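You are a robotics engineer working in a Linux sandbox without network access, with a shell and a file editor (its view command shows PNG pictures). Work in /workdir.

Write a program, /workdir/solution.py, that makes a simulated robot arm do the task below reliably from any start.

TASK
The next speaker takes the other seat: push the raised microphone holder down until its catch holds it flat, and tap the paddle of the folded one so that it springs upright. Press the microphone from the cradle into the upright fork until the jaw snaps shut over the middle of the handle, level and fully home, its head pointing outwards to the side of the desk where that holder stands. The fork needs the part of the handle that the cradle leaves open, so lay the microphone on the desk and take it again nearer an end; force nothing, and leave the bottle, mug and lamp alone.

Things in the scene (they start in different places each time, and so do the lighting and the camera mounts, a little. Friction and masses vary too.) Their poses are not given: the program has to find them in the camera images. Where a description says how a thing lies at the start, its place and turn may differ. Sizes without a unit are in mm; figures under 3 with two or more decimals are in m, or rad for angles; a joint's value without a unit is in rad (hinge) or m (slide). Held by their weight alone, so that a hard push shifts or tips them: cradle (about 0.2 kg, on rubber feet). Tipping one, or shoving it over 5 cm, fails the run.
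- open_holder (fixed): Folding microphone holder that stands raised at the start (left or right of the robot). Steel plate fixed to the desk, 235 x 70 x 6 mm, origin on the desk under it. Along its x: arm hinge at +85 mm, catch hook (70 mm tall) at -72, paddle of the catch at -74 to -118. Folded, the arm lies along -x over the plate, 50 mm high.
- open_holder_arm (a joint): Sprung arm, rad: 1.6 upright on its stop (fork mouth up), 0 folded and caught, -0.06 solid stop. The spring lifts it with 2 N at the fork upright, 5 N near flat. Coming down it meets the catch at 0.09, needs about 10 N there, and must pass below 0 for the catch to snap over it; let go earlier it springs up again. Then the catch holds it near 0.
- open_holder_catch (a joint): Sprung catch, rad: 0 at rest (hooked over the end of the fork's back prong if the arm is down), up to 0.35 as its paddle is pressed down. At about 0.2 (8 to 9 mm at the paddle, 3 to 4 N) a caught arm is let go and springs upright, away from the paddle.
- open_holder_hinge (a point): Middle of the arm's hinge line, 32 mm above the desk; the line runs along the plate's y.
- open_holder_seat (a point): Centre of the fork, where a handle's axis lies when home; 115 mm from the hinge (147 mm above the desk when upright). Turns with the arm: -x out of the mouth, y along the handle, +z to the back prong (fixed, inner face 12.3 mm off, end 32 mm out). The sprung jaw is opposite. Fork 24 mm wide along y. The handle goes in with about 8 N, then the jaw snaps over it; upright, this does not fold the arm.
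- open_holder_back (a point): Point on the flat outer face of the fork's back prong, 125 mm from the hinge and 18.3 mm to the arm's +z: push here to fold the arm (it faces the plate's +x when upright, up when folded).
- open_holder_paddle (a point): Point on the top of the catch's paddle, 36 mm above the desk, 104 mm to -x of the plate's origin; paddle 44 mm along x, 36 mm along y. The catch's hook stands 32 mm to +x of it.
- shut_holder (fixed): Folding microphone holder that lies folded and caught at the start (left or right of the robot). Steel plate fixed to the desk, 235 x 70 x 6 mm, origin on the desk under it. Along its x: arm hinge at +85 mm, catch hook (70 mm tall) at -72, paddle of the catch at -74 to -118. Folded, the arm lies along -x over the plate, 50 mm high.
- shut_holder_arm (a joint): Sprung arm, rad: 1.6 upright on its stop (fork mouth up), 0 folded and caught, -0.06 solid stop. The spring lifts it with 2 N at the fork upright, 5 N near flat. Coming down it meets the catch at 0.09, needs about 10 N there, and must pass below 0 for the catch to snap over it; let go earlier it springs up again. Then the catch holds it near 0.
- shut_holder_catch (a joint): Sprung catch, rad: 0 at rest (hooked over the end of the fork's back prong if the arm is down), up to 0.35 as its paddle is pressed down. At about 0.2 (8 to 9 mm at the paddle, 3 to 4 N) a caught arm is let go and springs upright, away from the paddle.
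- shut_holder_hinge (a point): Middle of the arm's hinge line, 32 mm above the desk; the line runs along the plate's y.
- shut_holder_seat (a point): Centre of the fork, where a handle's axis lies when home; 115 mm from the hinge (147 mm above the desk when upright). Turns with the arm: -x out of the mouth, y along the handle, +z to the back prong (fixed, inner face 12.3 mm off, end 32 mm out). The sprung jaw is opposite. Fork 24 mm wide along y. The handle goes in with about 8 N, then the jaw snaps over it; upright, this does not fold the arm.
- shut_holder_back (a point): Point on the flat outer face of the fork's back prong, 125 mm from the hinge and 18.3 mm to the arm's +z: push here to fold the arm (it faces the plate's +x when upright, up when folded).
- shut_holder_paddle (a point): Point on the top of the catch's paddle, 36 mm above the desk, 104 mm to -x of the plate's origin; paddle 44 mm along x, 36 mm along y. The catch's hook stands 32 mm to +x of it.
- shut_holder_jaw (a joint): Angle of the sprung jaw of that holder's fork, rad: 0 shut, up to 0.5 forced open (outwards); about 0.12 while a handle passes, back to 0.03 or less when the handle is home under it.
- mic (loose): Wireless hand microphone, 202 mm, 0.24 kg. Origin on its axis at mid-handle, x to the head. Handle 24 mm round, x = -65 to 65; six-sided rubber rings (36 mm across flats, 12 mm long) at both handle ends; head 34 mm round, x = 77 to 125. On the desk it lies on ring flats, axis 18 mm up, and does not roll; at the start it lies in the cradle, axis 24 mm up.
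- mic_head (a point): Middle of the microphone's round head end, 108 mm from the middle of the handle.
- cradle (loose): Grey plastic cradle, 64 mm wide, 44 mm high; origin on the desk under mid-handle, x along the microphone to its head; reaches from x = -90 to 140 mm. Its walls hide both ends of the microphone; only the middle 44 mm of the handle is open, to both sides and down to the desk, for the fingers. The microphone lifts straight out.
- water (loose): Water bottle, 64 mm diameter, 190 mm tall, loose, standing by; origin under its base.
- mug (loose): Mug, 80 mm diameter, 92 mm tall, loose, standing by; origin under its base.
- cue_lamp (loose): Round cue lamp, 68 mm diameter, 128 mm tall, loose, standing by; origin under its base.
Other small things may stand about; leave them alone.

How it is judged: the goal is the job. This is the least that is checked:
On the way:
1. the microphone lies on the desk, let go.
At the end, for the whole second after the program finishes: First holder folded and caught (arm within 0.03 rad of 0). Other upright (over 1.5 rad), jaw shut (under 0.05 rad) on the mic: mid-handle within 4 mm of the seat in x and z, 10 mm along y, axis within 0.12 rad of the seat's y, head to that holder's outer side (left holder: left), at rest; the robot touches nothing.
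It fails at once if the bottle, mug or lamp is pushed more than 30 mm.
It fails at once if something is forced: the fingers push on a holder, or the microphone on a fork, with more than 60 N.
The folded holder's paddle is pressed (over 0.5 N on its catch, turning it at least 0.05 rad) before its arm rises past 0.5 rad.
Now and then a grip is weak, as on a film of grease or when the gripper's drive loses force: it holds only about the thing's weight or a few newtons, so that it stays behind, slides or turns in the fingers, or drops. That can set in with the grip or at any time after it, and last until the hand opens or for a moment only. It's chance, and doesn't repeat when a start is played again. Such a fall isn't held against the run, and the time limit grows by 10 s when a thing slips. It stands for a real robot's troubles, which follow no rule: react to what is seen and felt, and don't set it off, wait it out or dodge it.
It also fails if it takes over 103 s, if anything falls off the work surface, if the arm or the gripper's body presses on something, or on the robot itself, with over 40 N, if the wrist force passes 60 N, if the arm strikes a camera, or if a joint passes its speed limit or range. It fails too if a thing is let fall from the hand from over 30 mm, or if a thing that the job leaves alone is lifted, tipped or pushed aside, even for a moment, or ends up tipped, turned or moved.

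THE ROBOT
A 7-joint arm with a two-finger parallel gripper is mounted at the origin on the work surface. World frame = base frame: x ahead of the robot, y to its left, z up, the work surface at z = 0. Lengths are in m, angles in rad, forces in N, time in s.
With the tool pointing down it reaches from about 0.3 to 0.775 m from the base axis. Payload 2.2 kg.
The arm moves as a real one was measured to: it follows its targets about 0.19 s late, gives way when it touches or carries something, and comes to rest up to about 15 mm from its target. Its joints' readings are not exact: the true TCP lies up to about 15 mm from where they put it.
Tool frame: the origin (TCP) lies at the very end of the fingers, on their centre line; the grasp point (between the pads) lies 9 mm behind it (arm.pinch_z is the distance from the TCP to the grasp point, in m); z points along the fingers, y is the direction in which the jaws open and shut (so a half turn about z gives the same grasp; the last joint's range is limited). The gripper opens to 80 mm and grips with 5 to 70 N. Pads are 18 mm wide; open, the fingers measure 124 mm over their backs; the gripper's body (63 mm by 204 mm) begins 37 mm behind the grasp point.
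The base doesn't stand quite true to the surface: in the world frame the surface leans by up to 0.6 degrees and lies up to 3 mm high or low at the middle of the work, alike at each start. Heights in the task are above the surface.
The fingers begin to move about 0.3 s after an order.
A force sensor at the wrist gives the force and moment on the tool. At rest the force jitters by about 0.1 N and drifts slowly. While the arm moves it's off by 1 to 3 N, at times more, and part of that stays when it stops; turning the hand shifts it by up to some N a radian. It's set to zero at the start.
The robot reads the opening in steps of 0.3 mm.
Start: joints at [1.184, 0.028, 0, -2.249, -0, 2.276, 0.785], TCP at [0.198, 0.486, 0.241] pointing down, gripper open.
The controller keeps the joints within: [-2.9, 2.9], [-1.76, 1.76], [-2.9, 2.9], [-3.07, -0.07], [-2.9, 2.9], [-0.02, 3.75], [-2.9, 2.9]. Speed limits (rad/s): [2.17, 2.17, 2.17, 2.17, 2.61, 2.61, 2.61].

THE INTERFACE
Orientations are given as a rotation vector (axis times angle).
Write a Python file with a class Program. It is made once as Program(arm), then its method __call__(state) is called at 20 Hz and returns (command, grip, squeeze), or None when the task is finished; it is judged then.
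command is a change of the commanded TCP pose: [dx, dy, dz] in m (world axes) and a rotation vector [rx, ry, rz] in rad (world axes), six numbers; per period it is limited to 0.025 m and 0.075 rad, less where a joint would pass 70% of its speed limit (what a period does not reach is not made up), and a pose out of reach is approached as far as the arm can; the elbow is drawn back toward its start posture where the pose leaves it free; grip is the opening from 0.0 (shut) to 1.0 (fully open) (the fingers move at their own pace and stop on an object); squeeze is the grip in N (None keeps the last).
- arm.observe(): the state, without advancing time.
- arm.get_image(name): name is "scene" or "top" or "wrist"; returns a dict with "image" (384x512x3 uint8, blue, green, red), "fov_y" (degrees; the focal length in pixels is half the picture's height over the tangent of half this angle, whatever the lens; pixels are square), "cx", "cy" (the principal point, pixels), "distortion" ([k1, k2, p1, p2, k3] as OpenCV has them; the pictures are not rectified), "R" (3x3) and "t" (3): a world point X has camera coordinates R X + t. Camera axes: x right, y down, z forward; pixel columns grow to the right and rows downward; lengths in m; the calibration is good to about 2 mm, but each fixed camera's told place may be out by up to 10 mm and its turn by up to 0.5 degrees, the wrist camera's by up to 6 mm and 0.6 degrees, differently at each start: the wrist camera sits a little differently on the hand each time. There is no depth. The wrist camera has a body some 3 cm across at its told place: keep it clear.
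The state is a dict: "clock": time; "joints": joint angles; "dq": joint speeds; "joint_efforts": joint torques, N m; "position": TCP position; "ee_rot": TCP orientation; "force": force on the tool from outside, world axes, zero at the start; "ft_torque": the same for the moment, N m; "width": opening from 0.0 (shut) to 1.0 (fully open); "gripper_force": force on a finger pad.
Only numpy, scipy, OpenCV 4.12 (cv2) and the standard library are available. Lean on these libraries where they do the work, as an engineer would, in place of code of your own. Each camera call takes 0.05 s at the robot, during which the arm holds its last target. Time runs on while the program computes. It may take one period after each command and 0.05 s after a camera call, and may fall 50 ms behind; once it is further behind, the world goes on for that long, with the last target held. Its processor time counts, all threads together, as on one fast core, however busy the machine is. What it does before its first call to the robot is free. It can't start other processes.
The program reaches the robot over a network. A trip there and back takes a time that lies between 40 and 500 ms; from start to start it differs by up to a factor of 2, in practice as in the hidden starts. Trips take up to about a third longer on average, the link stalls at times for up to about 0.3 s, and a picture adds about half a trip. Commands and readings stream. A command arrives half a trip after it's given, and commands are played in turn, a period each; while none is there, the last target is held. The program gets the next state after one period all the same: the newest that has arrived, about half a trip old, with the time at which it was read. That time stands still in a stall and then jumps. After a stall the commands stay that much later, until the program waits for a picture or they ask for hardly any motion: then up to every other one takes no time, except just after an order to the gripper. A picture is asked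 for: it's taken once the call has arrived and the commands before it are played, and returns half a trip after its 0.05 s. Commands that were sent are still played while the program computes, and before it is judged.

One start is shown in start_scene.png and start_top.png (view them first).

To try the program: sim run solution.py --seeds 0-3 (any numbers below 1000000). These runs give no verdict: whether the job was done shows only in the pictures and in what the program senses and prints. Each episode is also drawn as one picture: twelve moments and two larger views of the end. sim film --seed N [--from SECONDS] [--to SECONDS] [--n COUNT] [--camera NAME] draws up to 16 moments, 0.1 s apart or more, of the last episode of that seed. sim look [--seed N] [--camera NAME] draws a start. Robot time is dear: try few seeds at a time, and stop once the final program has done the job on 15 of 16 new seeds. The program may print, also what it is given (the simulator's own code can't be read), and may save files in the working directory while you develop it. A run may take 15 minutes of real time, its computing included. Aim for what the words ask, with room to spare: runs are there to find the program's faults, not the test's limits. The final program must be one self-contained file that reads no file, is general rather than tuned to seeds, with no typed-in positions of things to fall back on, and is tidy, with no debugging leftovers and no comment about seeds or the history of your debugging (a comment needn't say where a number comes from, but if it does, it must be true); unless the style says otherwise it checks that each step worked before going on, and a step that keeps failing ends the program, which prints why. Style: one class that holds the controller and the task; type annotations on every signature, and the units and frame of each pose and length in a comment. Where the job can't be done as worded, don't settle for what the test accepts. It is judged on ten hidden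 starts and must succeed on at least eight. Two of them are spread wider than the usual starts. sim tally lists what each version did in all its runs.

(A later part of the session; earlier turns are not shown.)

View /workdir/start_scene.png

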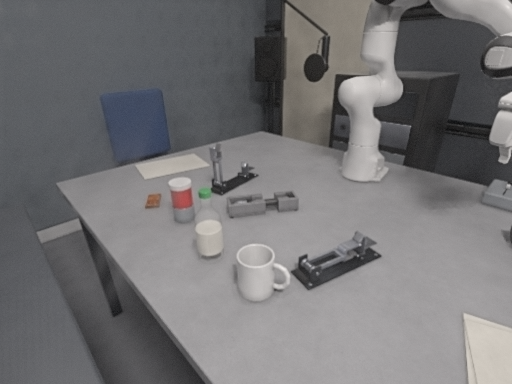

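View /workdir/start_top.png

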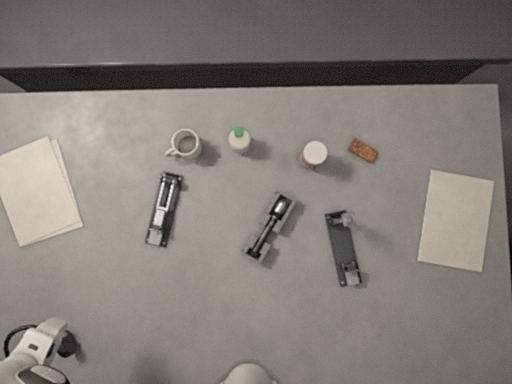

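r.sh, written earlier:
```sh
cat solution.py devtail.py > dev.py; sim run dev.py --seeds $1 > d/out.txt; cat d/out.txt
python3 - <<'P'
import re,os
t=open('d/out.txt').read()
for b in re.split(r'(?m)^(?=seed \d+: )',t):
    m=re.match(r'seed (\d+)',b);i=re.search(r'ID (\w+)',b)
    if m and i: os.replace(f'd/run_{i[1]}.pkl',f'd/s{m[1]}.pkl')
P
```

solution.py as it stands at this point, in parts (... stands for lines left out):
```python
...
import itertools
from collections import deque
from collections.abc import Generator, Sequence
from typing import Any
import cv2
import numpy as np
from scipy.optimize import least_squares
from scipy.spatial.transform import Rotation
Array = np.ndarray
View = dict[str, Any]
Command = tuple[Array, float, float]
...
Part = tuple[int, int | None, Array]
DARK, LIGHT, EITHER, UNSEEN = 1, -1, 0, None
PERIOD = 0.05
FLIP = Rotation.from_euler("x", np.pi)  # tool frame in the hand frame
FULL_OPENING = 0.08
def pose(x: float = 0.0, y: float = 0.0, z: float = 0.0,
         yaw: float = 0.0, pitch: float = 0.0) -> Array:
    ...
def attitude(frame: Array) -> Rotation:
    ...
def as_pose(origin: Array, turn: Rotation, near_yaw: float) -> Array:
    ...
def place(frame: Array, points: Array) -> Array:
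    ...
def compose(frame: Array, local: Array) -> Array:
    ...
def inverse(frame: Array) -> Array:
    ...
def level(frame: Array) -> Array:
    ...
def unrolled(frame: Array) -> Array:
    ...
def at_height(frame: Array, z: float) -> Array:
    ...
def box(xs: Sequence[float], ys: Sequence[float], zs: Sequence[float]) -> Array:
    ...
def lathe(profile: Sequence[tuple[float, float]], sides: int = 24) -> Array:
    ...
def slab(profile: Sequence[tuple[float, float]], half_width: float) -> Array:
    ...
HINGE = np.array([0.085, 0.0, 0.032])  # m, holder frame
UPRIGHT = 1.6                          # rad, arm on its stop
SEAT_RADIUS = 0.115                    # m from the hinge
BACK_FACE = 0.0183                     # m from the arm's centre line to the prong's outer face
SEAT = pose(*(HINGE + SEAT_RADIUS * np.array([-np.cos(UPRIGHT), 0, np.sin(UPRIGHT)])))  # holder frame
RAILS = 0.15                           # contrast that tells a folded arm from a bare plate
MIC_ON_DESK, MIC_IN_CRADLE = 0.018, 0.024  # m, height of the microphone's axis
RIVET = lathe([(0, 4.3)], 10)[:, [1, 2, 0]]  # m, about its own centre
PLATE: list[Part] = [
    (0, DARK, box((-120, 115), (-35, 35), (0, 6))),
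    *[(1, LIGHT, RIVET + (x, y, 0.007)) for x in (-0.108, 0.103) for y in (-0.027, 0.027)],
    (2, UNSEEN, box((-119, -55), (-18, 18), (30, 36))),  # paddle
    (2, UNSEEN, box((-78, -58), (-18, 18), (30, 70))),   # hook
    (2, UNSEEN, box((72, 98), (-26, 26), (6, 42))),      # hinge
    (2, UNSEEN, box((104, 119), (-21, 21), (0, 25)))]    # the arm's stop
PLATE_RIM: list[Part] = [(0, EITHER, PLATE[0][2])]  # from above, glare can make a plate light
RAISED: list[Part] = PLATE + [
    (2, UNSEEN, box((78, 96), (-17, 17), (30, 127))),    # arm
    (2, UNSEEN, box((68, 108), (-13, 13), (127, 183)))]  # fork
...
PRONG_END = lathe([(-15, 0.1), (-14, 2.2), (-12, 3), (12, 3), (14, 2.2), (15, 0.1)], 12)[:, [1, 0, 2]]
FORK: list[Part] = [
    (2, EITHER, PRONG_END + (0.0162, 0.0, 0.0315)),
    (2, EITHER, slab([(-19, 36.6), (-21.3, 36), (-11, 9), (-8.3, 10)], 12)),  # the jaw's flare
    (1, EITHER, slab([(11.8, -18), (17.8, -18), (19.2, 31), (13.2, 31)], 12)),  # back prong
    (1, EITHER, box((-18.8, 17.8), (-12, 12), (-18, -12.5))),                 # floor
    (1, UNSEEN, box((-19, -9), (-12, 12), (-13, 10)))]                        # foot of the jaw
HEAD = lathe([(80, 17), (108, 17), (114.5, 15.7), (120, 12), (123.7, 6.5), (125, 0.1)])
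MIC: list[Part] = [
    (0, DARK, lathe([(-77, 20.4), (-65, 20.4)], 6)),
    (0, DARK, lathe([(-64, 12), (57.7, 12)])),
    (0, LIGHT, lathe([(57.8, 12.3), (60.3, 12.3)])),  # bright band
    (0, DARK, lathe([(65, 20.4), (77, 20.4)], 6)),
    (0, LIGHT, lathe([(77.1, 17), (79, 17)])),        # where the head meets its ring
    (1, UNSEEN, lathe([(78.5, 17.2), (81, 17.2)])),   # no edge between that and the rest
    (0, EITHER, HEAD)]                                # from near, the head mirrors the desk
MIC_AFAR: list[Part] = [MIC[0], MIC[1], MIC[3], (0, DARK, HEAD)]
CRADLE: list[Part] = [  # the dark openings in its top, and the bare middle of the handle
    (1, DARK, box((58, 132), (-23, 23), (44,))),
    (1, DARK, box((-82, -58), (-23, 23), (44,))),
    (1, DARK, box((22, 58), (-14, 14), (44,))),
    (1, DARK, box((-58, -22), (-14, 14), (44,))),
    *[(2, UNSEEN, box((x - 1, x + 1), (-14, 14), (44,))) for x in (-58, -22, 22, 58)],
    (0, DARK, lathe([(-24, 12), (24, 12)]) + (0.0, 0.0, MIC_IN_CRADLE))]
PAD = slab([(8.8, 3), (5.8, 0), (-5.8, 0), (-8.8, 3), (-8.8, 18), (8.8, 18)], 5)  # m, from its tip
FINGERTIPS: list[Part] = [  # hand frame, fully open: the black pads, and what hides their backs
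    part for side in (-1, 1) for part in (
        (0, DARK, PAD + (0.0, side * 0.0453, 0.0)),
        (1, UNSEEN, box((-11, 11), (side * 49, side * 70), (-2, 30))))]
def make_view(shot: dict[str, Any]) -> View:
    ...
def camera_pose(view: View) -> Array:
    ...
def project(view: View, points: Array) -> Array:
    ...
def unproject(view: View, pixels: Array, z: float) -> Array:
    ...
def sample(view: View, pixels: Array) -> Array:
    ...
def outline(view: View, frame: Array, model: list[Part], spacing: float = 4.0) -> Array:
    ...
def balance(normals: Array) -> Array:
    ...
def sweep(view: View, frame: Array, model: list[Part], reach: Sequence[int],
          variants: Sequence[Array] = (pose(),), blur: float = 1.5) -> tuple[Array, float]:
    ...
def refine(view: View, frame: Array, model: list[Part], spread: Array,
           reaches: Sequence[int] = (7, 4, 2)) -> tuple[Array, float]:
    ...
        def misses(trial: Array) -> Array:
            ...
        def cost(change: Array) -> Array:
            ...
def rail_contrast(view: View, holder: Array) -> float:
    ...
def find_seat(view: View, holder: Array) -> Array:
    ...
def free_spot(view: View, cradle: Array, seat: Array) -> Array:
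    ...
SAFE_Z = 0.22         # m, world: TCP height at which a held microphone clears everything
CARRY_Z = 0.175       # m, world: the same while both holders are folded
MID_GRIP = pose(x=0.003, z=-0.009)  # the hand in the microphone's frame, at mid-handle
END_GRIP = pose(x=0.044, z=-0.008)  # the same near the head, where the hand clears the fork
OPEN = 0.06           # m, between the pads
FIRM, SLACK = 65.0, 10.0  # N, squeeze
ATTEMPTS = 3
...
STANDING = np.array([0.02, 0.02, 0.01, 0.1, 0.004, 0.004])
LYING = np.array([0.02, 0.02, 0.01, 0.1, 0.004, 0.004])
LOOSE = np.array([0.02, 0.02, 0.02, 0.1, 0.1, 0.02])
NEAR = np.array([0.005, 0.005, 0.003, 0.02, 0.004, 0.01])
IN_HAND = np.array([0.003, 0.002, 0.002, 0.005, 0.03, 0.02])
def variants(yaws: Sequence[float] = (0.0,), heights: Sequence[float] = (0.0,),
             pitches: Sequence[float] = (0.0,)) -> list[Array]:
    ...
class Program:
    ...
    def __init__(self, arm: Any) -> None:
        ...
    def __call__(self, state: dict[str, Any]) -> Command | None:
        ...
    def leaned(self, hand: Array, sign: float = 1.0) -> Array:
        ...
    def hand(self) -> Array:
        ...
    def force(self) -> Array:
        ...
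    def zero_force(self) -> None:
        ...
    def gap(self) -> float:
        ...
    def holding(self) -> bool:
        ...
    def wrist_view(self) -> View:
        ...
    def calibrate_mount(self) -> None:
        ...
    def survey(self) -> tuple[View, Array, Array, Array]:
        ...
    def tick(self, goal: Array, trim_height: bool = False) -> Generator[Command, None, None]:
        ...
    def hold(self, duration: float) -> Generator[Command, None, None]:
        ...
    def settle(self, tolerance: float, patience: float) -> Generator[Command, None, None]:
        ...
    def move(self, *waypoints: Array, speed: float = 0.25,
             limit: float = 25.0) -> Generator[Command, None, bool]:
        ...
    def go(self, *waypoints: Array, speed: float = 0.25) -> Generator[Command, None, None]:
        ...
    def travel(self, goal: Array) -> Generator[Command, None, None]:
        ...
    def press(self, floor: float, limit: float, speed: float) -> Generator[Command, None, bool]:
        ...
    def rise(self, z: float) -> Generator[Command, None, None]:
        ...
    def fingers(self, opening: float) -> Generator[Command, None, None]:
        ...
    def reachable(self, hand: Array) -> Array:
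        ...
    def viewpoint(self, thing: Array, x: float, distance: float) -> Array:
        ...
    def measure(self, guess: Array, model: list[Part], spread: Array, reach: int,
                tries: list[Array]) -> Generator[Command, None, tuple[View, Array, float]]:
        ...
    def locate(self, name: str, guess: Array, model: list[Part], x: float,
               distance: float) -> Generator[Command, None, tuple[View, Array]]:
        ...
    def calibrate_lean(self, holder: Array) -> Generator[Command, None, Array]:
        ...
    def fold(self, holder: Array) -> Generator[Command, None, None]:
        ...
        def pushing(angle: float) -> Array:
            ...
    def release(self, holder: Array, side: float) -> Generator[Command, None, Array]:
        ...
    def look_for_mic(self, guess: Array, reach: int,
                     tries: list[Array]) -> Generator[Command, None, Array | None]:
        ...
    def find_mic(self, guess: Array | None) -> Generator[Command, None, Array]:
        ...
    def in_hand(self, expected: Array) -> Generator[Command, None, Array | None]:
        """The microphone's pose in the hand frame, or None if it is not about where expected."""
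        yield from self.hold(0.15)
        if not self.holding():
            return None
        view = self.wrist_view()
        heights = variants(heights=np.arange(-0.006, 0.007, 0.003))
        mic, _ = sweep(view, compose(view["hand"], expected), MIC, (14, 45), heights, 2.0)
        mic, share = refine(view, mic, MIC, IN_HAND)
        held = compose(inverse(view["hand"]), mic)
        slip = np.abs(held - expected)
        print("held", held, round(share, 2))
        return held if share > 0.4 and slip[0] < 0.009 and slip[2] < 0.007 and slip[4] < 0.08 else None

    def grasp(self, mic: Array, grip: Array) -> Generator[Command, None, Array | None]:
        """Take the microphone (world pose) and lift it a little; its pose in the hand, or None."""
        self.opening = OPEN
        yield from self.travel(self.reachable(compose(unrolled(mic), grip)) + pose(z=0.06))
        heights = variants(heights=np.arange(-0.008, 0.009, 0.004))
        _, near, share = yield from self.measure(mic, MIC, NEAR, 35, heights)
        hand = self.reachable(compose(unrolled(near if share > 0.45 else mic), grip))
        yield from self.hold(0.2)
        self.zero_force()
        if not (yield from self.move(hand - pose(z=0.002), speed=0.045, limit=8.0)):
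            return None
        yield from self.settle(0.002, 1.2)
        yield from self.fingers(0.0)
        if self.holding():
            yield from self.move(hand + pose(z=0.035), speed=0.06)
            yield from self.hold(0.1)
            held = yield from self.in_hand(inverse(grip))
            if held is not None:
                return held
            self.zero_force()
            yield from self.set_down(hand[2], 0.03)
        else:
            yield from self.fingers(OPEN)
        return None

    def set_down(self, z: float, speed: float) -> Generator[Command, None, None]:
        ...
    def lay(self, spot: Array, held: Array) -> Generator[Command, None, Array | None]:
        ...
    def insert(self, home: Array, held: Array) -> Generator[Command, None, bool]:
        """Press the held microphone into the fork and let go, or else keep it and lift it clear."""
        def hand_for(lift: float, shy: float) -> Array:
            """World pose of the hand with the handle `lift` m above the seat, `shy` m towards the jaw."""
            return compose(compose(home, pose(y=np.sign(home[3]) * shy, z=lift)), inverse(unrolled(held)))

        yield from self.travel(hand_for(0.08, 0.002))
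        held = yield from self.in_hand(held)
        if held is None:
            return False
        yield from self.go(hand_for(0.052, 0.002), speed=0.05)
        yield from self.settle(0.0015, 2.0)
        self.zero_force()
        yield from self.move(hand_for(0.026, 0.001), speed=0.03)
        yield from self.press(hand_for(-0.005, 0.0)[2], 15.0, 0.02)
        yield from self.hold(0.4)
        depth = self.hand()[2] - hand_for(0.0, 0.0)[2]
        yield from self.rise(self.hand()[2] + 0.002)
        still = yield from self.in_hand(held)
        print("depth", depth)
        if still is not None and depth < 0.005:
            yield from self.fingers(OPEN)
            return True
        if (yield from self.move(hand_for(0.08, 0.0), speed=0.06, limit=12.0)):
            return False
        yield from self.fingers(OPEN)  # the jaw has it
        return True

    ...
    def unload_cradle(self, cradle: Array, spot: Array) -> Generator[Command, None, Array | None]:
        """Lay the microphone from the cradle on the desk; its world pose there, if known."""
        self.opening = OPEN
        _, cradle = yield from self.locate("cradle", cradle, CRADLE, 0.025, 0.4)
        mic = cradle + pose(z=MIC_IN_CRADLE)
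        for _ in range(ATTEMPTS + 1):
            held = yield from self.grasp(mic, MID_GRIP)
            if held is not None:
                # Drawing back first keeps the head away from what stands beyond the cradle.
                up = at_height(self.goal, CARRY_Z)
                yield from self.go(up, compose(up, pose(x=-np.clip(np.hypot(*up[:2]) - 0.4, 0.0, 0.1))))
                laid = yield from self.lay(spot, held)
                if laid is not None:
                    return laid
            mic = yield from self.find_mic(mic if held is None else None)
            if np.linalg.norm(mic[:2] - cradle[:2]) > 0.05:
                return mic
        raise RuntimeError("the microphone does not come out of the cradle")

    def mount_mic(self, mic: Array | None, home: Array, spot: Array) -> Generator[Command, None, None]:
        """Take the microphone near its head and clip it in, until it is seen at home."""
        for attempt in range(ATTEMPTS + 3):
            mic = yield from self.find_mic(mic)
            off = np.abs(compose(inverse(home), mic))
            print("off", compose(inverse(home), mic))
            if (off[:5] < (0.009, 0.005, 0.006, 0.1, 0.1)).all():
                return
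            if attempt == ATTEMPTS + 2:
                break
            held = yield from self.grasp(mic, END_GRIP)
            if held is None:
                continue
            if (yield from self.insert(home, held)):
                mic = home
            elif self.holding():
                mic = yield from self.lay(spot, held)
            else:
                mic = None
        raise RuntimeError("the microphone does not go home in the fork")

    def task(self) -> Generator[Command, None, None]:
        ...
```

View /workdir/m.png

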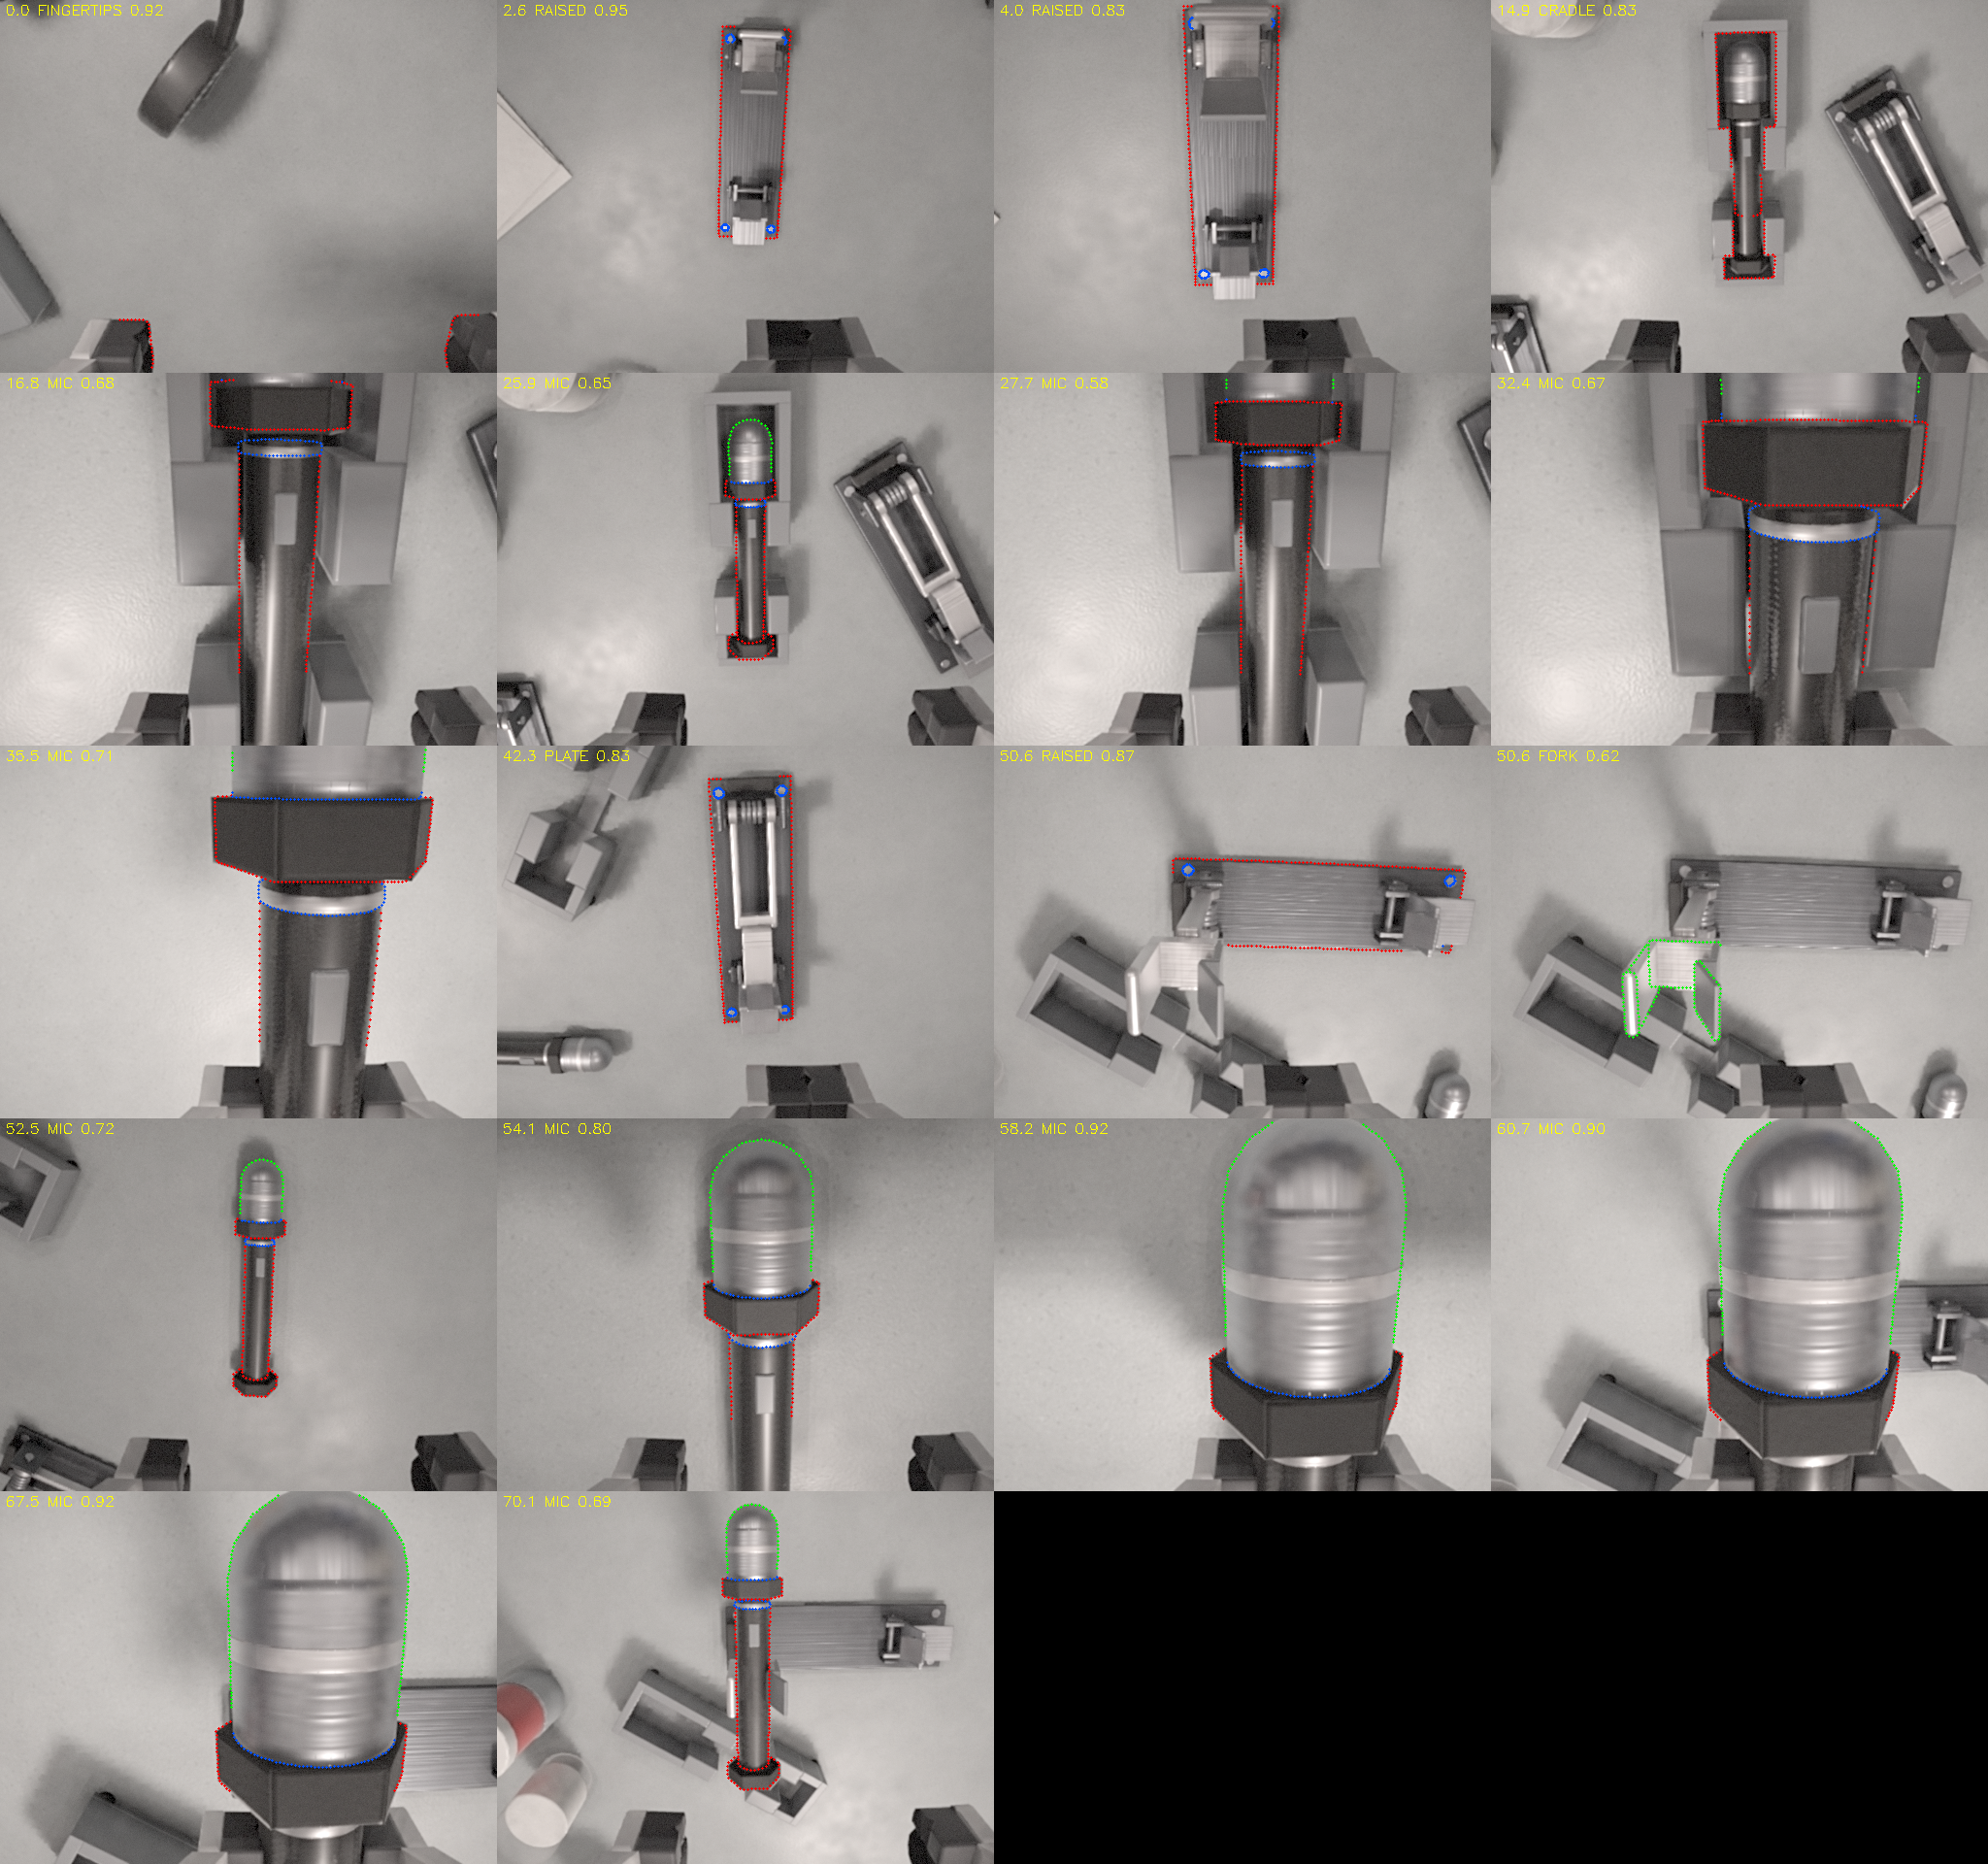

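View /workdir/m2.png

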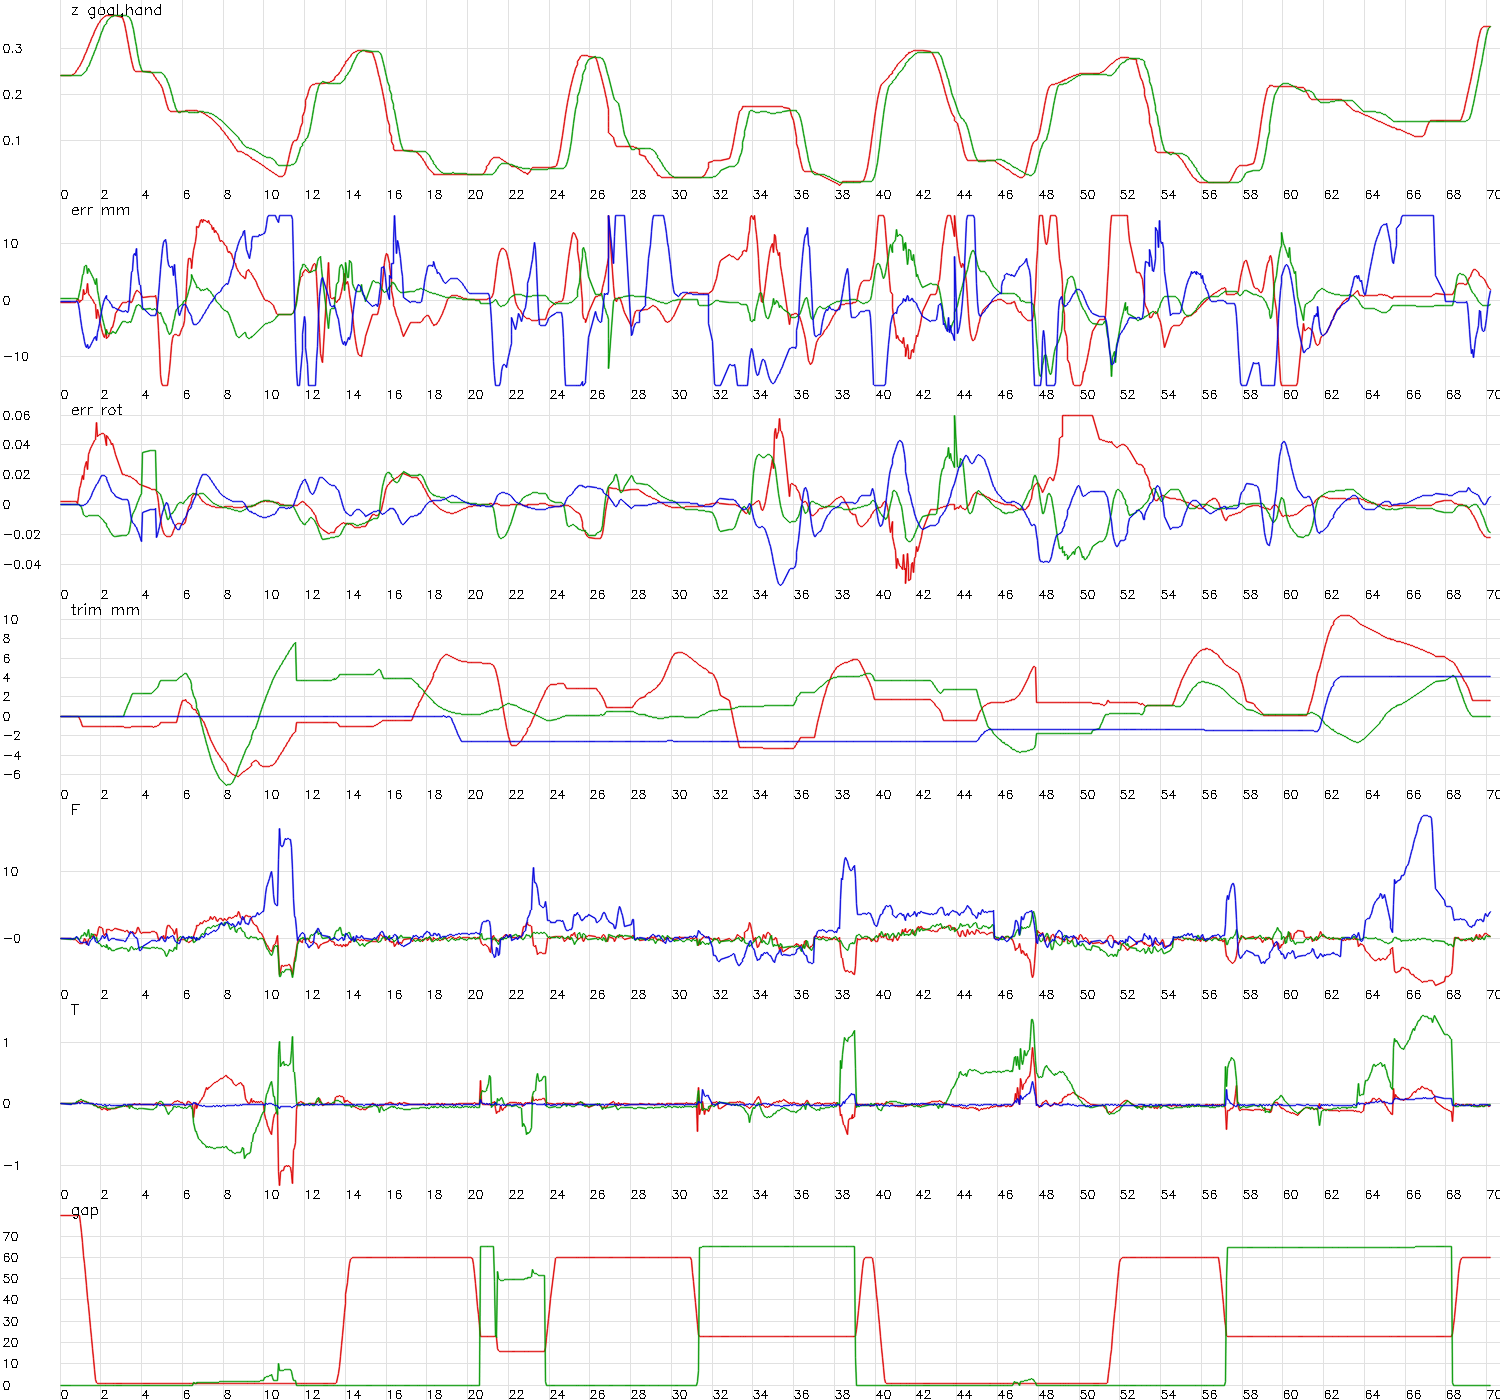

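```bash
cd /workdir; python3 - <<'E'
s=open('solution.py').read()
def rep(a,b):
    global s
    assert a in s,a
    s=s.replace(a,b)
rep('''    def grasp(self, mic: Array, grip: Array) -> Generator[Command, None, Array | None]:
        """Take the microphone (world pose) and lift it a little; its pose in the hand, or None."""
''','''    def grasp(self, mic: Array, grip: Array, cradled: bool = False) -> Generator[Command, None, Array | None]:
        """Take the microphone (world pose) and lift it a little; its pose in the hand, or None.

        In the cradle its height is kept, because the dark slot makes the handle look nearer.
        """
''')
rep('''        heights = variants(heights=np.arange(-0.008, 0.009, 0.004))
        _, near, share = yield from self.measure(mic, MIC, NEAR, 35, heights)
''','''        heights = variants(heights=(0.0,) if cradled else np.arange(-0.008, 0.009, 0.004))
        _, near, share = yield from self.measure(mic, MIC, NEAR, 35, heights)
        near = at_height(near, mic[2]) if cradled else near
''')
rep('''                return held
            self.zero_force()
            yield from self.set_down''','''                return held
        if self.holding():
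            self.zero_force()
            yield from self.set_down''')
rep('''            held = yield from self.grasp(mic, MID_GRIP)
''','''            cradled = mic[2] < cradle[2] + MIC_IN_CRADLE + 0.015
            mic = at_height(mic, cradle[2] + MIC_IN_CRADLE) if cradled else mic
            held = yield from self.grasp(mic, MID_GRIP, cradled)
''')
rep("depth < 0.005","depth < 0.009")
rep("(0.009, 0.005, 0.006, 0.1, 0.1)","(0.009, 0.005, 0.009, 0.1, 0.1)")
open('solution.py','w').write(s)
E
for s in 1 54 92 71; do bash r.sh $s; done
```

```text
seed 1: ran (66.39 s, 0.92 s of it while the program computed)
  peaks (forces smoothed over 0.04 s; joint_speed as a share of its limit): {'wrist_N': 20.91, 'joint_speed': 0.7}
  printed:
    held [-0.0037  0.0011  0.014   0.0042 -0.0149 -0.0104] 0.72
    held [-0.0037  0.0006  0.0138  0.0116 -0.0237 -0.0084] 0.57
    off [-0.2116  0.0519 -0.1303 -0.0059 -0.001  -0.    ]
    held [-0.0467  0.0001  0.0082 -0.0032 -0.0223 -0.008 ] 0.94
    held [-0.0467  0.0004  0.0078 -0.004  -0.0266 -0.0164] 0.91
    held [-0.0466  0.0004  0.0081 -0.0025 -0.017  -0.028 ] 0.85
    depth 0.0007776950958111595
    off [ 0.     -0.0009  0.0024 -0.0113 -0.      0.0001]
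    Done at 64.6 s.
    ID 2c14f7 lean [0.0515 0.0098 0.    ] fix [-0.0031  0.0038  0.0009]
seed 1 drawn, picture: /workdir/pics/film_8_1.png
1 run
seed 54: ran (67.69 s, 0.65 s of it while the program computed)
  peaks (forces smoothed over 0.04 s; joint_speed as a share of its limit): {'wrist_N': 24.96, 'joint_speed': 0.7}
  printed:
    held [-0.0074 -0.0007  0.0156 -0.0004  0.0019 -0.0052] 0.64
    held [-0.0074 -0.0001  0.007   0.0006  0.0062 -0.0152] 0.73
    off [-0.3936  0.0707 -0.1322 -0.3386 -0.001  -0.    ]
    held [-0.0462  0.0004  0.0084 -0.0028 -0.0185  0.003 ] 0.85
    held [-0.0462  0.0003  0.007  -0.0013 -0.0319 -0.0025] 0.95
    held [-0.0462  0.0003  0.0072 -0.0001 -0.0193 -0.0082] 0.94
    depth 0.002830163692190829
    off [-0.0001  0.      0.0025 -0.0019 -0.0001  0.    ]
    Done at 65.9 s.
    ID 435ad4 lean [0.0361 0.0103 0.    ] fix [-0.0013  0.0029 -0.0036]
seed 54 drawn, picture: /workdir/pics/film_9_54.png
1 run
seed 92: ran (64.82 s, 0.72 s of it while the program computed)
  peaks (forces smoothed over 0.04 s; joint_speed as a share of its limit): {'wrist_N': 16.5, 'joint_speed': 0.7}
  printed:
    held [-0.0072 -0.0007  0.0097  0.0084 -0.0161  0.0147] 0.49
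    held [-0.0056 -0.0003  0.0036  0.0077 -0.0194  0.0218] 0.57
    off [-0.3446  0.0703 -0.1341 -0.0157 -0.0001 -0.    ]
    held [-0.0458  0.0003  0.0091  0.0036 -0.0053 -0.0066] 0.81
    held [-0.046   0.0001  0.007   0.0055 -0.0272 -0.0172] 0.85
    held [-0.0459  0.0001  0.0067  0.0062 -0.0238 -0.0266] 0.91
    depth 0.001362376121767206
    off [ 0.0007  0.0005  0.0001 -0.0135  0.0007  0.    ]
    Done at 63.2 s.
    ID 9aafe2 lean [0.0434 0.0099 0.    ] fix [ 0.0017 -0.0005 -0.0022]
seed 92 drawn, picture: /workdir/pics/film_10_92.png
1 run
seed 71: stopped at 103.01 s: out of time (103.01 s, 1.01 s of it while the program computed)
  peaks (forces smoothed over 0.04 s; joint_speed as a share of its limit): {'wrist_N': 27.46, 'joint_speed': 0.7}
  printed:
    held [-0.0013 -0.0003  0.0182  0.005   0.0394  0.0127] 0.63
    held [-0.0033 -0.0001  0.0149  0.0068 -0.0279  0.0144] 0.64
    held [-0.0038  0.0002  0.0104  0.0094 -0.0471  0.0107] 0.77
    off [-0.4209 -0.1598 -0.1241  0.2897  0.001   0.0001]
    held [-0.0407  0.0002  0.0176  0.0084  0.0317 -0.0137] 0.92
    off [-0.419  -0.1641 -0.1251  0.3025  0.0021  0.0001]
    held [-0.0417  0.0003  0.0172  0.004   0.0323 -0.0083] 0.91
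    off [-0.4161 -0.1688 -0.1251  0.3115  0.0033  0.0002]
    held [-0.0415  0.0003  0.0171  0.0049  0.031  -0.0087] 0.93
    off [-0.4142 -0.1734 -0.1253  0.3102  0.0042  0.0002]
    held [-0.0413  0.0003  0.0169  0.0061  0.0306 -0.011 ] 0.91
    ID e25b9c lean [0.0497 0.0124 0.    ] fix [-0.0028  0.0002 -0.0003]
    off [-0.4117 -0.1802 -0.1253  0.3337  0.0052  0.0003]
seed 71 drawn, picture: /workdir/pics/film_11_71.png
1 run
```

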